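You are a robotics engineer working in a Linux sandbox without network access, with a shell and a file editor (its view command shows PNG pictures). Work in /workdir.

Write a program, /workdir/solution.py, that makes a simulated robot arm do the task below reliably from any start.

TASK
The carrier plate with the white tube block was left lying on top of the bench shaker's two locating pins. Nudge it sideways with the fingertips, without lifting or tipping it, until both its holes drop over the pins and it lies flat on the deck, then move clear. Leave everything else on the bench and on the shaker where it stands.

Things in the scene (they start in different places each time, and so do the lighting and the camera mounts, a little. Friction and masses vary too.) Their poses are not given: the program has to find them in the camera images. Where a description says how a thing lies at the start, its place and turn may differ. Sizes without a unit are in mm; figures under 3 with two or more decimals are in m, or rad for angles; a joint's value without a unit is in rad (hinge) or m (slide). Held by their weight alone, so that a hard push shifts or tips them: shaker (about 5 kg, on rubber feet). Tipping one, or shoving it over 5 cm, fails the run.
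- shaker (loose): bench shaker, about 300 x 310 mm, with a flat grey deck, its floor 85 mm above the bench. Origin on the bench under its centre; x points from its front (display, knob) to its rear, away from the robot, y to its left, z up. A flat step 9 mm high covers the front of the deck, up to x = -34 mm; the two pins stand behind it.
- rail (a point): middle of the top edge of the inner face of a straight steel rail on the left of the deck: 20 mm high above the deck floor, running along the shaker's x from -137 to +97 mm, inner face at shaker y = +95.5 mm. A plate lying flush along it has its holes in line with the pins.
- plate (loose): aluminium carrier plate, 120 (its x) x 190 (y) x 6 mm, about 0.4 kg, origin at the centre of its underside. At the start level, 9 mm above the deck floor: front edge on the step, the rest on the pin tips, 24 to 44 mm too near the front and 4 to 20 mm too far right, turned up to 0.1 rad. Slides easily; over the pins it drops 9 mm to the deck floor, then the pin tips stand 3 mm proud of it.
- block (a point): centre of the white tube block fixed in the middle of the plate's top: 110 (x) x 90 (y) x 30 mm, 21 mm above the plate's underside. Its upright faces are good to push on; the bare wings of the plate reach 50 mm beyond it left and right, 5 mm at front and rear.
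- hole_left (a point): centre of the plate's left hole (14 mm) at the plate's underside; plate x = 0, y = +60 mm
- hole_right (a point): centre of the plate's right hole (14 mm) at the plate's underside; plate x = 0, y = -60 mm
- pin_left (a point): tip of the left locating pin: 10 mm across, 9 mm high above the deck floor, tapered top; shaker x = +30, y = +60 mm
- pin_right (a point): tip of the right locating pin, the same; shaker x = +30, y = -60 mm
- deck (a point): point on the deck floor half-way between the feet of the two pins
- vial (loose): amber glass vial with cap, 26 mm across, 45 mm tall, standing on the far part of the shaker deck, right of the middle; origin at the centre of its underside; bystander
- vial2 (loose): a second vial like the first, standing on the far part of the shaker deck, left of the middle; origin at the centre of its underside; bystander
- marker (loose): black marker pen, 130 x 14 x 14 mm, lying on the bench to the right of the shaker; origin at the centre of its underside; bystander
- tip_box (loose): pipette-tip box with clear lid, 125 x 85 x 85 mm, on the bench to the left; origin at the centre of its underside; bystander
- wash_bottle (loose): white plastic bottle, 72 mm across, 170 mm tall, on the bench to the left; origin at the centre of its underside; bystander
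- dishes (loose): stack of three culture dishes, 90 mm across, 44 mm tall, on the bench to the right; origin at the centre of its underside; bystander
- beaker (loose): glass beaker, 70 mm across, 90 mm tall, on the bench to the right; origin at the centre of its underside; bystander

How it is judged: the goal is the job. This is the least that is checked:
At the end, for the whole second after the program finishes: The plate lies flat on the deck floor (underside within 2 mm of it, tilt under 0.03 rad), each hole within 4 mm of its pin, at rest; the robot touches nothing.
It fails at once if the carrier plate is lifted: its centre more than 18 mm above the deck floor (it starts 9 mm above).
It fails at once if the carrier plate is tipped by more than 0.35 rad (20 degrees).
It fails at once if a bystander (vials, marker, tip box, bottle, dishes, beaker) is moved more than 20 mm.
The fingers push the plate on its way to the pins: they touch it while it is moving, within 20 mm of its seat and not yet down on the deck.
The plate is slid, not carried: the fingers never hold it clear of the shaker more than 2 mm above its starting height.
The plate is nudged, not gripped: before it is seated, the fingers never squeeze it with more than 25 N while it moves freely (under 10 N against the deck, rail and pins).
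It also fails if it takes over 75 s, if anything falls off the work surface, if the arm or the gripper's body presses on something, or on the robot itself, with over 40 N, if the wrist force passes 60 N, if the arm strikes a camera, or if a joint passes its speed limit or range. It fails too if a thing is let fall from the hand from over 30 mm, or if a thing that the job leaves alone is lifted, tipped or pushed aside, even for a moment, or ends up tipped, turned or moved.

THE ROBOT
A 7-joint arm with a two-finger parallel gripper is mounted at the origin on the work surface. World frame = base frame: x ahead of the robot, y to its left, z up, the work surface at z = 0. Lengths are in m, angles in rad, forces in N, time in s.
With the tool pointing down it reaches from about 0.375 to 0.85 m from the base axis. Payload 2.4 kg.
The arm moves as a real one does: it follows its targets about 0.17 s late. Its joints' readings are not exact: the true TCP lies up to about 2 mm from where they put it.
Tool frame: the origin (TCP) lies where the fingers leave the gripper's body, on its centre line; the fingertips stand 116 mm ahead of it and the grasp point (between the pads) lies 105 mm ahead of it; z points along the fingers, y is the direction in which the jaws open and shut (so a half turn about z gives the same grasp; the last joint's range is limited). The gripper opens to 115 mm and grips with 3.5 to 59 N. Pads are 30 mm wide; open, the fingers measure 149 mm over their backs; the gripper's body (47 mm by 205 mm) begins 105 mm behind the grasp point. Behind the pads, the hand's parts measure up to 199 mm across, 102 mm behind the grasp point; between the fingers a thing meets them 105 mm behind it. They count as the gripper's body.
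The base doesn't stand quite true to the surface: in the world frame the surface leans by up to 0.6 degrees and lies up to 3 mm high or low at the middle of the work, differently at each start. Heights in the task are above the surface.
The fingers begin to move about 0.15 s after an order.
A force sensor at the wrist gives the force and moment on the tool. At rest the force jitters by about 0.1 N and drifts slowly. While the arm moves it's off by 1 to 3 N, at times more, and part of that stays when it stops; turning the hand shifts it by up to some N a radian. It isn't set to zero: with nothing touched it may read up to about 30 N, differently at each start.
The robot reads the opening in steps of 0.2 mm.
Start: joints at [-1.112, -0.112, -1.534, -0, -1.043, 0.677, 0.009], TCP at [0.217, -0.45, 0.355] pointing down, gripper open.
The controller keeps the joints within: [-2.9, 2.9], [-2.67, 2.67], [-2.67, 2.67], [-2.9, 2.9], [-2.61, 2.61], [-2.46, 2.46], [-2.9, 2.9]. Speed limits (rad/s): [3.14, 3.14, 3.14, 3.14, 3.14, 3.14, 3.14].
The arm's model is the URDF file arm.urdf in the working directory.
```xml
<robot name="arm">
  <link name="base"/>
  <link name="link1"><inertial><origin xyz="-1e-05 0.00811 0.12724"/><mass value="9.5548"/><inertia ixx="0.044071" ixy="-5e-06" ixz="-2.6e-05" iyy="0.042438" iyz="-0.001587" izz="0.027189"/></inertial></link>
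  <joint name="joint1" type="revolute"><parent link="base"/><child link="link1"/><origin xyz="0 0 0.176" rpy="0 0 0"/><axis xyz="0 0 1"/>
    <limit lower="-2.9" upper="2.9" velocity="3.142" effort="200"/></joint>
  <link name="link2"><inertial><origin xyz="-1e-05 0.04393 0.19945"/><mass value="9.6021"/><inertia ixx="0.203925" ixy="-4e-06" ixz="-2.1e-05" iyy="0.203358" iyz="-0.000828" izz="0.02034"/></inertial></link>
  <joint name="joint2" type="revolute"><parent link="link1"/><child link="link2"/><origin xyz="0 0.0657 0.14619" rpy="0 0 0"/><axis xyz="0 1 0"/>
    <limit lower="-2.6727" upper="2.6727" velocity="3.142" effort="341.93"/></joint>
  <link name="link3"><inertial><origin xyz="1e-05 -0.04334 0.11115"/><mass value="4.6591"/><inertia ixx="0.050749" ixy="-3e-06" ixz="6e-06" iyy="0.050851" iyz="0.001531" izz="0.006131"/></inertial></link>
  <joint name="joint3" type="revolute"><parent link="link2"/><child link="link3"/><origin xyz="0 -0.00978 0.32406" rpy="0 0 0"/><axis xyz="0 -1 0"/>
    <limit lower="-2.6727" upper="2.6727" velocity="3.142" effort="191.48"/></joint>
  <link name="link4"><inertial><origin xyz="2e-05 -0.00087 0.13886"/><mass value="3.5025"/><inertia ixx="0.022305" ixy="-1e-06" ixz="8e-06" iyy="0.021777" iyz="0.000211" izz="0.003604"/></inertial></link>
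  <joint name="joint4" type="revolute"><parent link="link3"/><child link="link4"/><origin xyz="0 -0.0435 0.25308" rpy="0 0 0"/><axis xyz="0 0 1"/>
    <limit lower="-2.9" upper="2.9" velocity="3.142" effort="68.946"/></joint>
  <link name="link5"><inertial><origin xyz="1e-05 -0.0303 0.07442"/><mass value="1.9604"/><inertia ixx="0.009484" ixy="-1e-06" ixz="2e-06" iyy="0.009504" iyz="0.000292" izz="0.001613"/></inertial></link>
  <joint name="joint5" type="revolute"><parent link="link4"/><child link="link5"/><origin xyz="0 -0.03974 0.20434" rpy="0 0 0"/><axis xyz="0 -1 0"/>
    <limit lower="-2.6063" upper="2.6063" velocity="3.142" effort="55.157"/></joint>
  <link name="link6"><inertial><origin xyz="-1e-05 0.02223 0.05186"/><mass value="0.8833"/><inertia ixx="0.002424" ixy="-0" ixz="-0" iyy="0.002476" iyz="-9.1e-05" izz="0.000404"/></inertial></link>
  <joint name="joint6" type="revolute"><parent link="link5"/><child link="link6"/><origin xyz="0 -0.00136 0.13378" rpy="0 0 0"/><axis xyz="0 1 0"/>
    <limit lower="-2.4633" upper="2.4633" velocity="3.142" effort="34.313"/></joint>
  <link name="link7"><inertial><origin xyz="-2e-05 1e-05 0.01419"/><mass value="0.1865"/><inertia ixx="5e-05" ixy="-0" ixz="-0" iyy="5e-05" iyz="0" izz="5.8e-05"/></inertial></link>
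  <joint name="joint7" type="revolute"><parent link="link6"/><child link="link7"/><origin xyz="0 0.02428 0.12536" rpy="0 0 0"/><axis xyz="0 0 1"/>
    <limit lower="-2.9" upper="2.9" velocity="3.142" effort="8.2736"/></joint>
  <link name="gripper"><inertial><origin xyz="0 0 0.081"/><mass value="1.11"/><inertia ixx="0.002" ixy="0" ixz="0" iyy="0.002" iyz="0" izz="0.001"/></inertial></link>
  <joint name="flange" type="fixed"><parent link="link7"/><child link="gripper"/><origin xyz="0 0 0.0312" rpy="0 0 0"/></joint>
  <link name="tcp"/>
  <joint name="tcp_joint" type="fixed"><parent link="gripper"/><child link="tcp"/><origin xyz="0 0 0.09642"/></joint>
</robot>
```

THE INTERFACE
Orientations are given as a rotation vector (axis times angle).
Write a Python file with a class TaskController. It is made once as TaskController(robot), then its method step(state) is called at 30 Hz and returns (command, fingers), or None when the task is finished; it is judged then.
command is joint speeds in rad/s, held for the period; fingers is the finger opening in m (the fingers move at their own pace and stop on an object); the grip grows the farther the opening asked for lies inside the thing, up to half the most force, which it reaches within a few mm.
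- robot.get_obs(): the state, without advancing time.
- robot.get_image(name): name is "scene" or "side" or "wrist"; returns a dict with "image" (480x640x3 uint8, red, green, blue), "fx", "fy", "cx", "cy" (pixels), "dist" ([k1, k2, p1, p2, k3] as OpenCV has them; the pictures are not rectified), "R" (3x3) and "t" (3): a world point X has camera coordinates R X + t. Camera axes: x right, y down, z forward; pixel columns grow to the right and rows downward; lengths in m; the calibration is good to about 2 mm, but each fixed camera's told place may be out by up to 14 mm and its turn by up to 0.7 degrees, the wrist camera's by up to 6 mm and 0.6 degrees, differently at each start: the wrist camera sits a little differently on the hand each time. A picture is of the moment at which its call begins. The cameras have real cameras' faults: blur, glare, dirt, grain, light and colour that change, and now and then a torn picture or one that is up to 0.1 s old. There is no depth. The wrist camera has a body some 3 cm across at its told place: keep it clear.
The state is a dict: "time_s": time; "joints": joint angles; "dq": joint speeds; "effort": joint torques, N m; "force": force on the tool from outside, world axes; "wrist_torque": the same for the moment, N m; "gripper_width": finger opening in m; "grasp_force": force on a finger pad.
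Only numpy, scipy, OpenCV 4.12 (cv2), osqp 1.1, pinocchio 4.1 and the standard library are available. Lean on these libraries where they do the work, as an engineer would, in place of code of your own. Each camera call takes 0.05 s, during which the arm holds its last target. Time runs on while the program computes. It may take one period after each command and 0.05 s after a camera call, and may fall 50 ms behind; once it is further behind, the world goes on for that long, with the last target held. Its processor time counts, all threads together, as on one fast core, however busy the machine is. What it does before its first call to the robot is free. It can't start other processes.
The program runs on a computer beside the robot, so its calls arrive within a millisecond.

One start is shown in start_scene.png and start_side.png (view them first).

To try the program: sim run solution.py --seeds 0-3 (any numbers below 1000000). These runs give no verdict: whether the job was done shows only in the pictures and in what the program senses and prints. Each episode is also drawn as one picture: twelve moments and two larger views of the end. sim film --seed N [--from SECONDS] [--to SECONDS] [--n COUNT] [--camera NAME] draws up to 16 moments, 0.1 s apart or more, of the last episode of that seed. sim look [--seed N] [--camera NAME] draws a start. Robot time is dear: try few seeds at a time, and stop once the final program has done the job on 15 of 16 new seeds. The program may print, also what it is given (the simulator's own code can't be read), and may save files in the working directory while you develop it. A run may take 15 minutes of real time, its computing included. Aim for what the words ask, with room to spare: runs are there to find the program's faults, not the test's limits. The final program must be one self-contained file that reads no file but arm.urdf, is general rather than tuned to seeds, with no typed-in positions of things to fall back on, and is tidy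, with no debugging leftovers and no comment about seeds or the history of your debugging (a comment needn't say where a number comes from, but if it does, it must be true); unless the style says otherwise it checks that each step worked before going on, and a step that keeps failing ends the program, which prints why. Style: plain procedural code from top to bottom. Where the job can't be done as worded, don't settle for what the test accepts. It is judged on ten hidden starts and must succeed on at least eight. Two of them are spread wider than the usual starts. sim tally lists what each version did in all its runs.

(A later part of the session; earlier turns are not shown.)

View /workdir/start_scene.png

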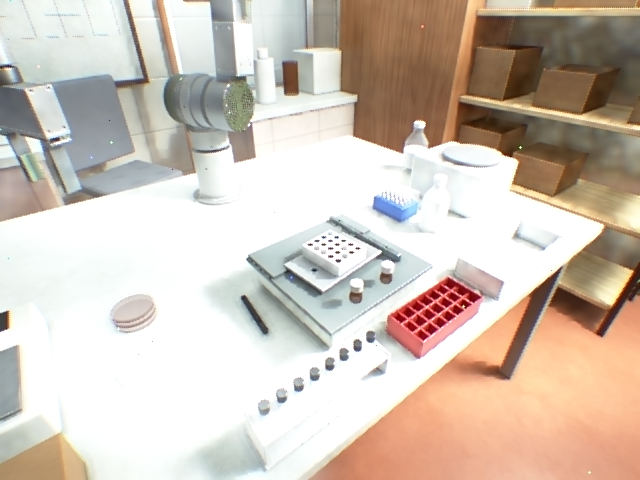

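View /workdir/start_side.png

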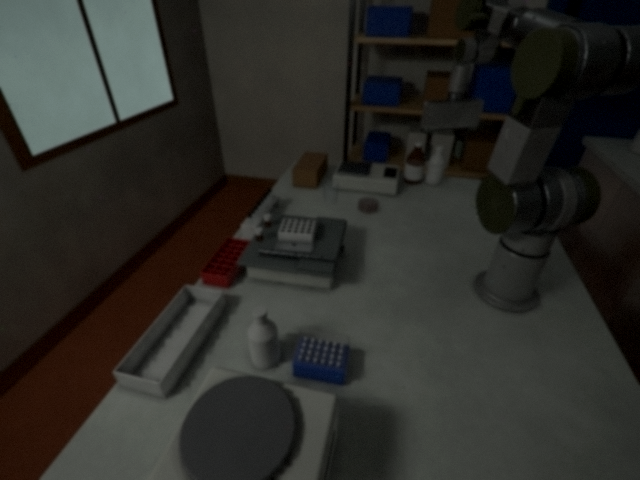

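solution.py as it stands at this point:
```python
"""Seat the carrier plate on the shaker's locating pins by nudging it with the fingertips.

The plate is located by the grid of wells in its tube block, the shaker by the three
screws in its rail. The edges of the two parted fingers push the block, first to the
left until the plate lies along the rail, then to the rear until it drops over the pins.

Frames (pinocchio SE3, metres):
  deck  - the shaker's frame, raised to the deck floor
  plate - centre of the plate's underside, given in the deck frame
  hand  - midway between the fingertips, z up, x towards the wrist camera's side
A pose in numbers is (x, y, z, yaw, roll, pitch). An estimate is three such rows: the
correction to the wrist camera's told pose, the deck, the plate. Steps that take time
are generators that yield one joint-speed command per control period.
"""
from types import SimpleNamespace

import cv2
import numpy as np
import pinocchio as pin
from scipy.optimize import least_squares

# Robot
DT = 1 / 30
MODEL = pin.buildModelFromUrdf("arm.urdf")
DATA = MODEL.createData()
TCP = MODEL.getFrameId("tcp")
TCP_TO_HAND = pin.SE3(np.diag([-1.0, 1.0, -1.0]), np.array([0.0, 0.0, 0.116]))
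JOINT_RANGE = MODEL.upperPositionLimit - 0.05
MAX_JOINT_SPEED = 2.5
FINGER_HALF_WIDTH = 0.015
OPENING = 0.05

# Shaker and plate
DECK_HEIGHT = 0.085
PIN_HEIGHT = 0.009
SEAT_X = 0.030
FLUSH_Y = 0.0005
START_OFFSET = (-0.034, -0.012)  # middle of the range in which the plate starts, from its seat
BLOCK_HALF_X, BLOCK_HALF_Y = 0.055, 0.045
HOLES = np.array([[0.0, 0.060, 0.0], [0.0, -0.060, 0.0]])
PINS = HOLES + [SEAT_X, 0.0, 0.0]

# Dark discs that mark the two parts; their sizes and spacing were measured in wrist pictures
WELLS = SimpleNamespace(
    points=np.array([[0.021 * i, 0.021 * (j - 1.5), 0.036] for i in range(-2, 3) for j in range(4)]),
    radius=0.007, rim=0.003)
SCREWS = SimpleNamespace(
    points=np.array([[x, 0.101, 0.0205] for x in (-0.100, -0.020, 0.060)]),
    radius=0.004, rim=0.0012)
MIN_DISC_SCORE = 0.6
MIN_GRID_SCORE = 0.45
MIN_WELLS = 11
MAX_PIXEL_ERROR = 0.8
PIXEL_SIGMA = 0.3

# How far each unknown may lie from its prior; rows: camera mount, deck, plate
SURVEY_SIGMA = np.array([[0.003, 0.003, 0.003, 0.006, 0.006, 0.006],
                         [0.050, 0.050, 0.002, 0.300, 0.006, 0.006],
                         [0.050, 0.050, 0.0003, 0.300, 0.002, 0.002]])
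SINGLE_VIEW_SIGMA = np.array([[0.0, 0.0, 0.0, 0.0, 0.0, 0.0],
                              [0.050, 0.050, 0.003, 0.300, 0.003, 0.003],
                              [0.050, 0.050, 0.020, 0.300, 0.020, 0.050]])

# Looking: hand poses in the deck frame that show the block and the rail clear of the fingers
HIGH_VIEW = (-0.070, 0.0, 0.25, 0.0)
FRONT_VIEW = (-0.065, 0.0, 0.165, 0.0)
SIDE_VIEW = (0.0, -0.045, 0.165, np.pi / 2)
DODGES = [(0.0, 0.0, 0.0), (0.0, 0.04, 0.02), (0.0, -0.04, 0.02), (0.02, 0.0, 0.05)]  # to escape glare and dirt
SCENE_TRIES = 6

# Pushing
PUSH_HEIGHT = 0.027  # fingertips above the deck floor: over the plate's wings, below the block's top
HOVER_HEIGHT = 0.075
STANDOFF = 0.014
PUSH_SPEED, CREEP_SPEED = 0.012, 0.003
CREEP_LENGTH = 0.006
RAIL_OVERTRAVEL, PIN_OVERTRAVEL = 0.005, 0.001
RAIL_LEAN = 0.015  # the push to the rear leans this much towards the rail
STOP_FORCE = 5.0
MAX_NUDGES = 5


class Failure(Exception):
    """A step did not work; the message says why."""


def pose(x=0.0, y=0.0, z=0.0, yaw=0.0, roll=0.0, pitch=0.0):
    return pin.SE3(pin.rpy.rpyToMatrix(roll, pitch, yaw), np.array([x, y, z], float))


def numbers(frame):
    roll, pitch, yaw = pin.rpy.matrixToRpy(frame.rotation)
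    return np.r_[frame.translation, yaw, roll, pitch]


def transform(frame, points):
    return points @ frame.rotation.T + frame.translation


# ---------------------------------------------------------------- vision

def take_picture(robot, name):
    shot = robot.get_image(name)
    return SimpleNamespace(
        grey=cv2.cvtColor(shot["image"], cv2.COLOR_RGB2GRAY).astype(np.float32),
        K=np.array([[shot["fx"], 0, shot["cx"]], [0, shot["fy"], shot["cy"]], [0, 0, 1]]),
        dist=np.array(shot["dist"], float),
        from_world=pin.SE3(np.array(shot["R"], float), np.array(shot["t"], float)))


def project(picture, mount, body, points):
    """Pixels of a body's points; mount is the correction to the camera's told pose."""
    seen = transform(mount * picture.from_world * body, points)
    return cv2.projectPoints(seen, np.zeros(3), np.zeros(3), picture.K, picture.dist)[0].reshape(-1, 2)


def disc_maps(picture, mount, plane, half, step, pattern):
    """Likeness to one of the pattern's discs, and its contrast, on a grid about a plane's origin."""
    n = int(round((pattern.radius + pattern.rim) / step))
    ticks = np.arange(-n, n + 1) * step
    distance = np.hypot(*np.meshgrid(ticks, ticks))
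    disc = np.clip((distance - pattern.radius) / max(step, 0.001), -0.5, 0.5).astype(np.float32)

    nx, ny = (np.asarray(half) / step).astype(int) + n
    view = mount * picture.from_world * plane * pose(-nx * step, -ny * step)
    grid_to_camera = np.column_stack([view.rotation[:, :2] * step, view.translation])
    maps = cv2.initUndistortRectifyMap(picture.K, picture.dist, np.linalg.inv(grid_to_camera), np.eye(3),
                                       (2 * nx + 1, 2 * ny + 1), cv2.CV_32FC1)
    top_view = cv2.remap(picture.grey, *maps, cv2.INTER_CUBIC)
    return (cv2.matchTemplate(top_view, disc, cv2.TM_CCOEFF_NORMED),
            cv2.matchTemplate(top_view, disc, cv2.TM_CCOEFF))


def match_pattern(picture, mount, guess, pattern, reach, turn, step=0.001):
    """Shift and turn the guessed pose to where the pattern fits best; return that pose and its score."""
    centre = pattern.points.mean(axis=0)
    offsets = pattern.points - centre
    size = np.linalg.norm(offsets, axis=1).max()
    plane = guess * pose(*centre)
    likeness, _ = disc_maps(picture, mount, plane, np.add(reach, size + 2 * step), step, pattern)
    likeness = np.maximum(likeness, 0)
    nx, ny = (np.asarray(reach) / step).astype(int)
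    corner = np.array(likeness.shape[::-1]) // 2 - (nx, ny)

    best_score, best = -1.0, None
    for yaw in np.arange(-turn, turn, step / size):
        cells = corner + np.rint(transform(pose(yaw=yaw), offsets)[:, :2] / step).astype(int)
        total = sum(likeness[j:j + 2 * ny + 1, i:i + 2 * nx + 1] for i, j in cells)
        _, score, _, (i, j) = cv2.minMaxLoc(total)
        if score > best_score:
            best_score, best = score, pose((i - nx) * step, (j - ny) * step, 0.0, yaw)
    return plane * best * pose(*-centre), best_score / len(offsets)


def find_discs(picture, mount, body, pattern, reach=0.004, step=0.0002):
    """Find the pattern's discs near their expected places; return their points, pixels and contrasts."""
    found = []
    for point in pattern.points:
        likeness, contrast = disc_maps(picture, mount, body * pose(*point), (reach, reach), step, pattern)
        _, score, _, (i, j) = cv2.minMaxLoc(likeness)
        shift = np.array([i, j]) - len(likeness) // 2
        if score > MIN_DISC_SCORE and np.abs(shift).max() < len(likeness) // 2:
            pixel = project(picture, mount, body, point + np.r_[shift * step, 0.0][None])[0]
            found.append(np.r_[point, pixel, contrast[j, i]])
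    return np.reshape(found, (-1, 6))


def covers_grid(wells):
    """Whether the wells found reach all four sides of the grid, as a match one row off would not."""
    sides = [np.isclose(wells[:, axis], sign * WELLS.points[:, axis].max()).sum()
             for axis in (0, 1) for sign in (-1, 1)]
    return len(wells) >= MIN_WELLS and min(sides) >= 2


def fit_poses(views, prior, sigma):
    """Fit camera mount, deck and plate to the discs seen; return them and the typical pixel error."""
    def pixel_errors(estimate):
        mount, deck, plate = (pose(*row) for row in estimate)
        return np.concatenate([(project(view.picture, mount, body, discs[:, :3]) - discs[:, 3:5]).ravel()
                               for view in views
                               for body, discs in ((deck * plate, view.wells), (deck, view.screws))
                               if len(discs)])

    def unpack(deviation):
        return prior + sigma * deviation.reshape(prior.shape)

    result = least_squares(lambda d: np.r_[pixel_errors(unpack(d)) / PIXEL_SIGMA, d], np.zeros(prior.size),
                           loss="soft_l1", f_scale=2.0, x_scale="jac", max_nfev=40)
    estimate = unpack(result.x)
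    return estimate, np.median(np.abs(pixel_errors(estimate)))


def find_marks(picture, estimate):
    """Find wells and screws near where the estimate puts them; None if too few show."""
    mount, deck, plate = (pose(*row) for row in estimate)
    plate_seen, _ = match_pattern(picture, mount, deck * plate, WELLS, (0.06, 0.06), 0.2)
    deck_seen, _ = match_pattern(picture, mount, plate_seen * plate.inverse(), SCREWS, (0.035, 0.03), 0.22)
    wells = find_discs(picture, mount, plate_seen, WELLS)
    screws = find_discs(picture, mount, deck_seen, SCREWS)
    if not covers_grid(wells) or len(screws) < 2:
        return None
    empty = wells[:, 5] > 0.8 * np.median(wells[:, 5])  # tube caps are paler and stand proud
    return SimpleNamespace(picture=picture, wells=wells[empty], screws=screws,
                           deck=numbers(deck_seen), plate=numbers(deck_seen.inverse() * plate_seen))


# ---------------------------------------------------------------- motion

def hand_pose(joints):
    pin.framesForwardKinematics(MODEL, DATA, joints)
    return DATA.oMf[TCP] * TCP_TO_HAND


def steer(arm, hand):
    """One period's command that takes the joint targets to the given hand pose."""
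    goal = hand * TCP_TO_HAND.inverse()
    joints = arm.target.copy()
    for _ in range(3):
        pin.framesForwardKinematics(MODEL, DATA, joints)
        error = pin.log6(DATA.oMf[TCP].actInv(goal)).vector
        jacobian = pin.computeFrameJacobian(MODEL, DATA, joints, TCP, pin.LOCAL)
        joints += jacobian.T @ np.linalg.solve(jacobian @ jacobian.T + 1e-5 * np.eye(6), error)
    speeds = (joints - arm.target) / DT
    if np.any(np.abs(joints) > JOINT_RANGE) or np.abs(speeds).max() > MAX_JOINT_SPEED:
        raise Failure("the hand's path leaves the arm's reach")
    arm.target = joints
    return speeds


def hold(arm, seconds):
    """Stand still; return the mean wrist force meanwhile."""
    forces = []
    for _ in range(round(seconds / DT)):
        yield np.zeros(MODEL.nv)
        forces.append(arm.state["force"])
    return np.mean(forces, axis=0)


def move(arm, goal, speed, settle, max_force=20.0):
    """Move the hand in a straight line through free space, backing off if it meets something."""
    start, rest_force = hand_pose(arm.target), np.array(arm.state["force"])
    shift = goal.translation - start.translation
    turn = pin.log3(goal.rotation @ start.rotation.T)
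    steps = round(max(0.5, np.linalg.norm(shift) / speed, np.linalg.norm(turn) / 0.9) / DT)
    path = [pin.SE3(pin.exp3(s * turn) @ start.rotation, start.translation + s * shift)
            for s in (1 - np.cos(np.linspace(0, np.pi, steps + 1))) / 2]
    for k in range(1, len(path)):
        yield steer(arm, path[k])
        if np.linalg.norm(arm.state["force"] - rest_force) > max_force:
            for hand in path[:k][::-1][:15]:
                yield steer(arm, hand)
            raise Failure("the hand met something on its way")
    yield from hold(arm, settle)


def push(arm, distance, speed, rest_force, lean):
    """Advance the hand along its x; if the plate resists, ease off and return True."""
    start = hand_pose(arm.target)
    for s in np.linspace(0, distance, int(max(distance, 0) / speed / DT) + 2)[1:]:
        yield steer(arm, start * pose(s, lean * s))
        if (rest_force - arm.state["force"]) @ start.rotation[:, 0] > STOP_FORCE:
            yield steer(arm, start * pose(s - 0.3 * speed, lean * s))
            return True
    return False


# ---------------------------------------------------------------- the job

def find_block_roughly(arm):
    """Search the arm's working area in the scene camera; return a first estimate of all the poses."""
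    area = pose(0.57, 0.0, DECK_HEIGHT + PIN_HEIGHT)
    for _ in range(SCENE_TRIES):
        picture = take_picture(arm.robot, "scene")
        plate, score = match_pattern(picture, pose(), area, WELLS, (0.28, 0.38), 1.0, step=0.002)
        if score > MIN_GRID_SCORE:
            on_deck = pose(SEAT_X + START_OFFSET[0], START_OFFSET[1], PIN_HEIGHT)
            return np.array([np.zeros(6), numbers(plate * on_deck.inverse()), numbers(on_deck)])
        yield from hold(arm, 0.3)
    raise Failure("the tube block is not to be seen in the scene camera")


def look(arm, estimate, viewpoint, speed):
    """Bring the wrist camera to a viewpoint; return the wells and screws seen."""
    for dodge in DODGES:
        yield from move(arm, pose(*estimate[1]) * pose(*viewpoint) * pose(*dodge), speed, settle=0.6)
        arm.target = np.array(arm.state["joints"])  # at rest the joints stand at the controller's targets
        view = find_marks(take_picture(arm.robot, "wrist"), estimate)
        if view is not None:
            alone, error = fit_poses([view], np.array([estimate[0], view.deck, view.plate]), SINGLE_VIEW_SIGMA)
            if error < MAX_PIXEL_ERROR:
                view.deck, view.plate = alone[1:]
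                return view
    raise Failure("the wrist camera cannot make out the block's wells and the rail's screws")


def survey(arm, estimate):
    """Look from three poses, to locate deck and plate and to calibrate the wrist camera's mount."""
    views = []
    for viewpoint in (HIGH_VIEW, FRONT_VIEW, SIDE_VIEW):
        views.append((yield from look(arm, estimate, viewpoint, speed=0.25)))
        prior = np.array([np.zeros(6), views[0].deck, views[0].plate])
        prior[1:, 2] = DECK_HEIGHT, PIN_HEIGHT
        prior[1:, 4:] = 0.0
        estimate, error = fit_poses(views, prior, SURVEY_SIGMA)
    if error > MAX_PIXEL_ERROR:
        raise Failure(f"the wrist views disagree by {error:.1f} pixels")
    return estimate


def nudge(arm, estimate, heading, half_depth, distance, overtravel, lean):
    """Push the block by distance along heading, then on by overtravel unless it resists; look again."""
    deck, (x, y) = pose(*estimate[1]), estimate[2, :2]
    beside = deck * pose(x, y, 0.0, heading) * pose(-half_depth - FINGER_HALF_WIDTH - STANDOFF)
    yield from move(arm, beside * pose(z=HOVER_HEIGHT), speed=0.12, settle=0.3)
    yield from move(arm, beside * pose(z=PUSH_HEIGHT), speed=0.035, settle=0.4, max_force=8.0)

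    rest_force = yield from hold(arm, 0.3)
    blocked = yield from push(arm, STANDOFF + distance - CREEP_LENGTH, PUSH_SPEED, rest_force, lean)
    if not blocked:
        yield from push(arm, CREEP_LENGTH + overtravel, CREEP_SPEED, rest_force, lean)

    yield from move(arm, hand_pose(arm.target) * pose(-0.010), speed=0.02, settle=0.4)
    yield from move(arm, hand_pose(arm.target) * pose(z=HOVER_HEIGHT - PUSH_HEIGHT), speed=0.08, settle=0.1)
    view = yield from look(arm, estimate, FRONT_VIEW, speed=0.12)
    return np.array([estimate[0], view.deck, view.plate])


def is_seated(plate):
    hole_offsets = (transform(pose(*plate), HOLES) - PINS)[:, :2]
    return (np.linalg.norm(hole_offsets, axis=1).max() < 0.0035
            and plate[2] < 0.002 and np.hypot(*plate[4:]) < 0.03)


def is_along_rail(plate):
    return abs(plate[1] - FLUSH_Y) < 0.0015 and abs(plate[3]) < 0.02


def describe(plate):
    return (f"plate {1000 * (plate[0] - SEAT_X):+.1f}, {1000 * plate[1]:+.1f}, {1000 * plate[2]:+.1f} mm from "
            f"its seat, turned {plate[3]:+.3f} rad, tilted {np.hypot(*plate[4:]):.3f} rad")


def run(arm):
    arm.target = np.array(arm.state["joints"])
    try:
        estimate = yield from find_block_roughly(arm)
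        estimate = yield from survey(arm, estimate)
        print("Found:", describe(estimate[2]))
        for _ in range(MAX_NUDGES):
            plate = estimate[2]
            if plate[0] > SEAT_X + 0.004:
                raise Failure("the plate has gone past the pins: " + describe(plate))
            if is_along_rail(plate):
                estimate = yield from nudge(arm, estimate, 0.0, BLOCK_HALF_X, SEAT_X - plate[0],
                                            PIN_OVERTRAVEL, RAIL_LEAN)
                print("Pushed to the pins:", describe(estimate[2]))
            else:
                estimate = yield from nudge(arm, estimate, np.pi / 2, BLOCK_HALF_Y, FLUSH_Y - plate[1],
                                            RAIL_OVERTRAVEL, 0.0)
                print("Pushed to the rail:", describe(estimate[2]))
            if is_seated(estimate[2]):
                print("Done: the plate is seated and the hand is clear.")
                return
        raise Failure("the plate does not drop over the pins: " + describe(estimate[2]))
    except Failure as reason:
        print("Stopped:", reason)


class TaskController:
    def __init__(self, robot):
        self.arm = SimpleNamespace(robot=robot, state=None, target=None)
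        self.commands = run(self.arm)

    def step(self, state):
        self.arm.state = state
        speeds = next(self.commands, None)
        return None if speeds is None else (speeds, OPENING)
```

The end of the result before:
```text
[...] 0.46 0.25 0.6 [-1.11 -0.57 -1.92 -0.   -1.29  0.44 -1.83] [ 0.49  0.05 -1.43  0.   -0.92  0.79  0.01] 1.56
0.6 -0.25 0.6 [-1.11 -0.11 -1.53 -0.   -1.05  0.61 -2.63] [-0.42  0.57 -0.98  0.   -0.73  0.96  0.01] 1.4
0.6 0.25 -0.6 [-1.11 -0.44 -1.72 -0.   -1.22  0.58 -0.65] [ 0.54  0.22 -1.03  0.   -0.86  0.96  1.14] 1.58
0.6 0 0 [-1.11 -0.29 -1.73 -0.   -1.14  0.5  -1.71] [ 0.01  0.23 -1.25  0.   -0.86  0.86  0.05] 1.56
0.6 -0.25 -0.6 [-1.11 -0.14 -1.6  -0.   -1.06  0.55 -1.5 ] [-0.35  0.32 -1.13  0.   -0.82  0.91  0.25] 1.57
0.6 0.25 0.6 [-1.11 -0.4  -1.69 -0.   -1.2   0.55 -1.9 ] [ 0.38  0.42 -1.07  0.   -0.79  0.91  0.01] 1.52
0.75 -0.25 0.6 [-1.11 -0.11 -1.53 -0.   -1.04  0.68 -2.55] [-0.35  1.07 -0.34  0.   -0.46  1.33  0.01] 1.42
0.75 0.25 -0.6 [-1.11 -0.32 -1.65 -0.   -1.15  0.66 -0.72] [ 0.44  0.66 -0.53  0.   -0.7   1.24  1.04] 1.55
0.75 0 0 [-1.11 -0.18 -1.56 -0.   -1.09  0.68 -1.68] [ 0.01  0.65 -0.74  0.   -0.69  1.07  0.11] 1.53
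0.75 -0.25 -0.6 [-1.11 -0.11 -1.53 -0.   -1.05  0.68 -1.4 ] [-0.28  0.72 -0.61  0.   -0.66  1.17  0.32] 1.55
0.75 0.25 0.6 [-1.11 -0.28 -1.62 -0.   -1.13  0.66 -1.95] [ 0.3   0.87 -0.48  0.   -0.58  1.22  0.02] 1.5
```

```bash
cd /workdir; python3 - <<'E'
s=open('solution.py').read()
s=s.replace('def find_marks(picture, estimate):','def find_marks(picture, estimate, deck_known):')
s=s.replace('''    deck_seen, _ = match_pattern(picture, mount, plate_seen * plate.inverse(), SCREWS, (0.035, 0.03), 0.22)
''','''    if deck_known:
        deck_seen, _ = match_pattern(picture, mount, deck, SCREWS, (0.02, 0.02), 0.04)
    else:
        deck_seen, _ = match_pattern(picture, mount, plate_seen * plate.inverse(), SCREWS, (0.035, 0.03), 0.22)
''')
s=s.replace('def look(arm, estimate, viewpoint, speed):','def look(arm, estimate, viewpoint, speed, deck_known=True):')
s=s.replace('"wrist"), estimate)','"wrist"), estimate, deck_known)').replace('viewpoint, speed=0.25)))','viewpoint, speed=0.25, deck_known=bool(views))))')
open('solution.py','w').write(s)
E
cat solution.py tail.py > dev.py; sim run dev.py --seeds 8,27,28,34
```

```text
seed 8: ran (31.71 s, 0.17 s of it while the program computed)
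  peaks (forces smoothed over 0.04 s; joint_speed as a share of its limit): {'wrist_N': 5.42, 'joint_speed': 0.48}
  printed:
      marks (15, 3)    [609.7 215.8  85.9 168.6   0.    0.1   3.6 -14.1   9.6 -24.2  -3.1   5.6] 0.04
        [609.9 216.   85.4 168.7  -0.8   0.2   3.7 -14.    9.  -24.3  -0.    0.1] 0.04
      marks (15, 3)    [610.1 216.3  85.4 168.8  -0.8   0.5   3.7 -14.    9.1 -24.4  -0.   -0.3] 0.0
        [610.8 217.2  85.4 168.1  -0.6   0.4   3.6 -14.1   9.  -25.1  -0.   -0. ] 0.02
      marks (15, 3)    [610.1 214.9  85.7 168.1  -0.4   0.6   3.3 -13.9   8.7 -25.    6.8   5.7] 0.04
        [611.7 215.7  85.2 168.1   0.7   1.5   3.5 -14.1   9.  -25.2   0.1   0.1] 0.04
    Found: plate -26.5, -14.1, +9.0 mm from its seat, turned -0.025 rad, tilted 0.000 rad
      push 10.5 12.4 22.6 False
      push 12.4 15.0 11.0 True
      marks (15, 3)    [611.4 215.7  84.8 166.8   0.6   1.6   3.9  -0.    9.4   0.4  -1.9  -5.6] 0.05
    Pushed to the rail: plate -26.1, -0.0, +9.4 mm from its seat, turned +0.000 rad, tilted 0.006 rad
      push 22.2 25.0 34.1 False
      push 25.0 27.4 7.0 False
      marks (15, 3)    [611.6 215.7  84.8 168.1   0.7   1.7  31.4  -0.9   0.4   6.6   0.3   6.4] 0.04
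    Pushed to the pins: plate +1.4, -0.9, +0.4 mm from its seat, turned +0.007 rad, tilted 0.006 rad
    Done: the plate is seated and the hand is clear.
    d/r_13721.pkl
seed 27: ran (30.51 s, 0.21 s of it while the program computed)
  peaks (forces smoothed over 0.04 s; joint_speed as a share of its limit): {'wrist_N': 6.2, 'joint_speed': 0.5}
  printed:
      marks (15, 3)    [ 462.7   76.1   85.1 -100.2   -0.    -0.2    4.4   -8.     9.9  -62.
       -0.8   -5.3] 0.06
        [ 462.3   76.5   85.2 -100.6   -0.9   -1.2    4.3   -7.9    9.   -61.8
       -0.    -0. ] 0.06
      marks (15, 3)    [ 462.7   77.    85.3 -100.7   -0.8   -1.6    4.6   -7.7    9.1  -61.4
        5.8   -9.6] 0.04
        [ 462.1   80.    85.2 -102.4    2.4   -3.3    4.4   -8.     9.   -61.6
        0.1   -0.2] 0.05
      marks (15, 3)    [ 463.8   82.1   86.  -103.6    2.6   -3.2    4.7   -7.9    8.1  -59.7
        3.1   -3.1] 0.04
        [ 461.8   82.    85.2 -100.7    4.3   -2.8    4.5   -8.     8.9  -60.6
        0.1   -0.2] 0.05
    Found: plate -25.5, -8.0, +8.9 mm from its seat, turned -0.061 rad, tilted 0.000 rad
      push 9.9 11.3 16.5 False
      push 11.3 13.7 11.0 True
      marks (15, 3)    [ 461.8   82.    85.2 -100.7    4.3   -2.8    2.9    0.     9.    -1.4
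        1.1   -4.9] 0.05
    Pushed to the rail: plate -27.1, +0.0, +9.0 mm from its seat, turned -0.001 rad, tilted 0.005 rad
      push 20.8 23.8 35.1 False
      push 23.8 26.1 7.0 False
      marks (15, 3)    [ 461.8   82.    85.2 -100.7    4.3   -2.8   31.9   -0.8    0.1   -1.5
       -1.9   -2.8] 0.02
    Pushed to the pins: plate +1.9, -0.8, +0.1 mm from its seat, turned -0.001 rad, tilted 0.003 rad
    Done: the plate is seated and the hand is clear.
    d/r_177348.pkl
seed 28: ran (32.72 s, 0.12 s of it while the program computed)
  peaks (forces smoothed over 0.04 s; joint_speed as a share of its limit): {'wrist_N': 5.69, 'joint_speed': 0.49}
  printed:
      marks (16, 3)    [ 507.6  189.8   86.4 -276.7    0.    -0.1  -13.6  -15.5    9.6   86.1
       -5.7   -3.2] 0.09
        [ 507.4  190.3   85.6 -276.9   -1.1   -0.6  -13.6  -15.3    9.    86.2
       -0.1   -0. ] 0.1
      marks (13, 3)    [ 507.1  190.4   84.9 -277.    -1.1   -1.   -13.   -15.2    9.5   87.6
        1.2  -20.6] 0.07
        [ 505.8  191.1   85.5 -278.1   -0.9   -3.3  -13.3  -15.3    9.    88.3
       -0.    -0.3] 0.09
      marks (13, 3)    [ 500.3  193.5   86.2 -278.1   -0.7   -3.3  -13.2  -15.1    7.8   89.6
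        4.5   -3.1] 0.04
        [ 501.7  189.6   85.4 -276.     2.    -2.3  -13.2  -15.2    9.    88.9
        0.1   -0.3] 0.06
    Found: plate -43.2, -15.2, +9.0 mm from its seat, turned +0.089 rad, tilted 0.000 rad
      push 10.4 12.4 23.7 False
      push 12.4 14.9 11.0 True
      marks (14, 3)    [ 501.8  189.5   85.4 -274.7    2.    -2.3   -9.4   -0.2    8.9    0.5
       -1.8   -3.8] 0.04
    Pushed to the rail: plate -39.4, -0.2, +8.9 mm from its seat, turned +0.001 rad, tilted 0.004 rad
      push 22.1 26.0 47.4 False
      push 26.0 28.4 7.0 False
      marks (13, 3)    [ 501.8  189.5   85.4 -274.7    2.1   -2.2   31.8   -0.8    0.1   -2.1
        1.8   -1.3] 0.05
    Pushed to the pins: plate +1.8, -0.8, +0.1 mm from its seat, turned -0.002 rad, tilted 0.002 rad
    Done: the plate is seated and the hand is clear.
    d/r_563181.pkl
seed 34: ran (30.62 s, 0.12 s of it while the program computed)
  peaks (forces smoothed over 0.04 s; joint_speed as a share of its limit): {'wrist_N': 5.56, 'joint_speed': 0.5}
  printed:
      marks (15, 3)    [420.3  99.2  84.5  93.9  -0.1   0.1  -4.5  -7.8   8.9  78.4  -4.4   6.9] 0.02
        [420.6  99.4  84.8  94.2  -0.4   0.7  -4.4  -7.6   9.   78.5  -0.1   0. ] 0.04
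      marks (15, 3)    [420.8 100.1  84.8  94.1  -0.4   0.7  -4.7  -7.4   9.6  78.5   1.4  10.9] 0.03
        [423.7 102.   84.9  95.9   0.3   1.   -4.6  -7.7   9.   77.6   0.    0.2] 0.05
      marks (15, 3)    [421.1  99.1  85.3  94.6   0.4   0.8  -4.3  -7.6   8.6  80.1   4.1   1.5] 0.04
        [423.8  99.4  84.8  95.9   0.8   1.5  -4.4  -7.7   9.   78.9   0.1   0.2] 0.04
    Found: plate -34.4, -7.7, +9.0 mm from its seat, turned +0.079 rad, tilted 0.000 rad
      push 9.8 11.2 16.2 False
      push 11.2 13.5 11.0 True
      marks (15, 3)    [423.8  99.4  84.8  95.9   0.8   1.5  -1.5   0.    9.    2.7   0.1   0.2] 0.0
    Pushed to the rail: plate -31.5, +0.0, +9.0 mm from its seat, turned +0.003 rad, tilted 0.000 rad
      push 20.6 23.9 39.5 False
      push 23.9 26.3 7.0 False
      marks (15, 3)    [423.8  99.4  84.8  95.9   0.8   1.5  31.8  -0.5  -0.2   0.1  -0.1   2.8] 0.05
    Pushed to the pins: plate +1.8, -0.5, -0.2 mm from its seat, turned +0.000 rad, tilted 0.003 rad
    Done: the plate is seated and the hand is clear.
    d/r_920762.pkl
seed 8 drawn, picture: /workdir/pics/film_9_8.png
seed 27 drawn, picture: /workdir/pics/film_9_27.png
seed 28 drawn, picture: /workdir/pics/film_9_28.png
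seed 34 drawn, picture: /workdir/pics/film_9_34.png
4 run
```

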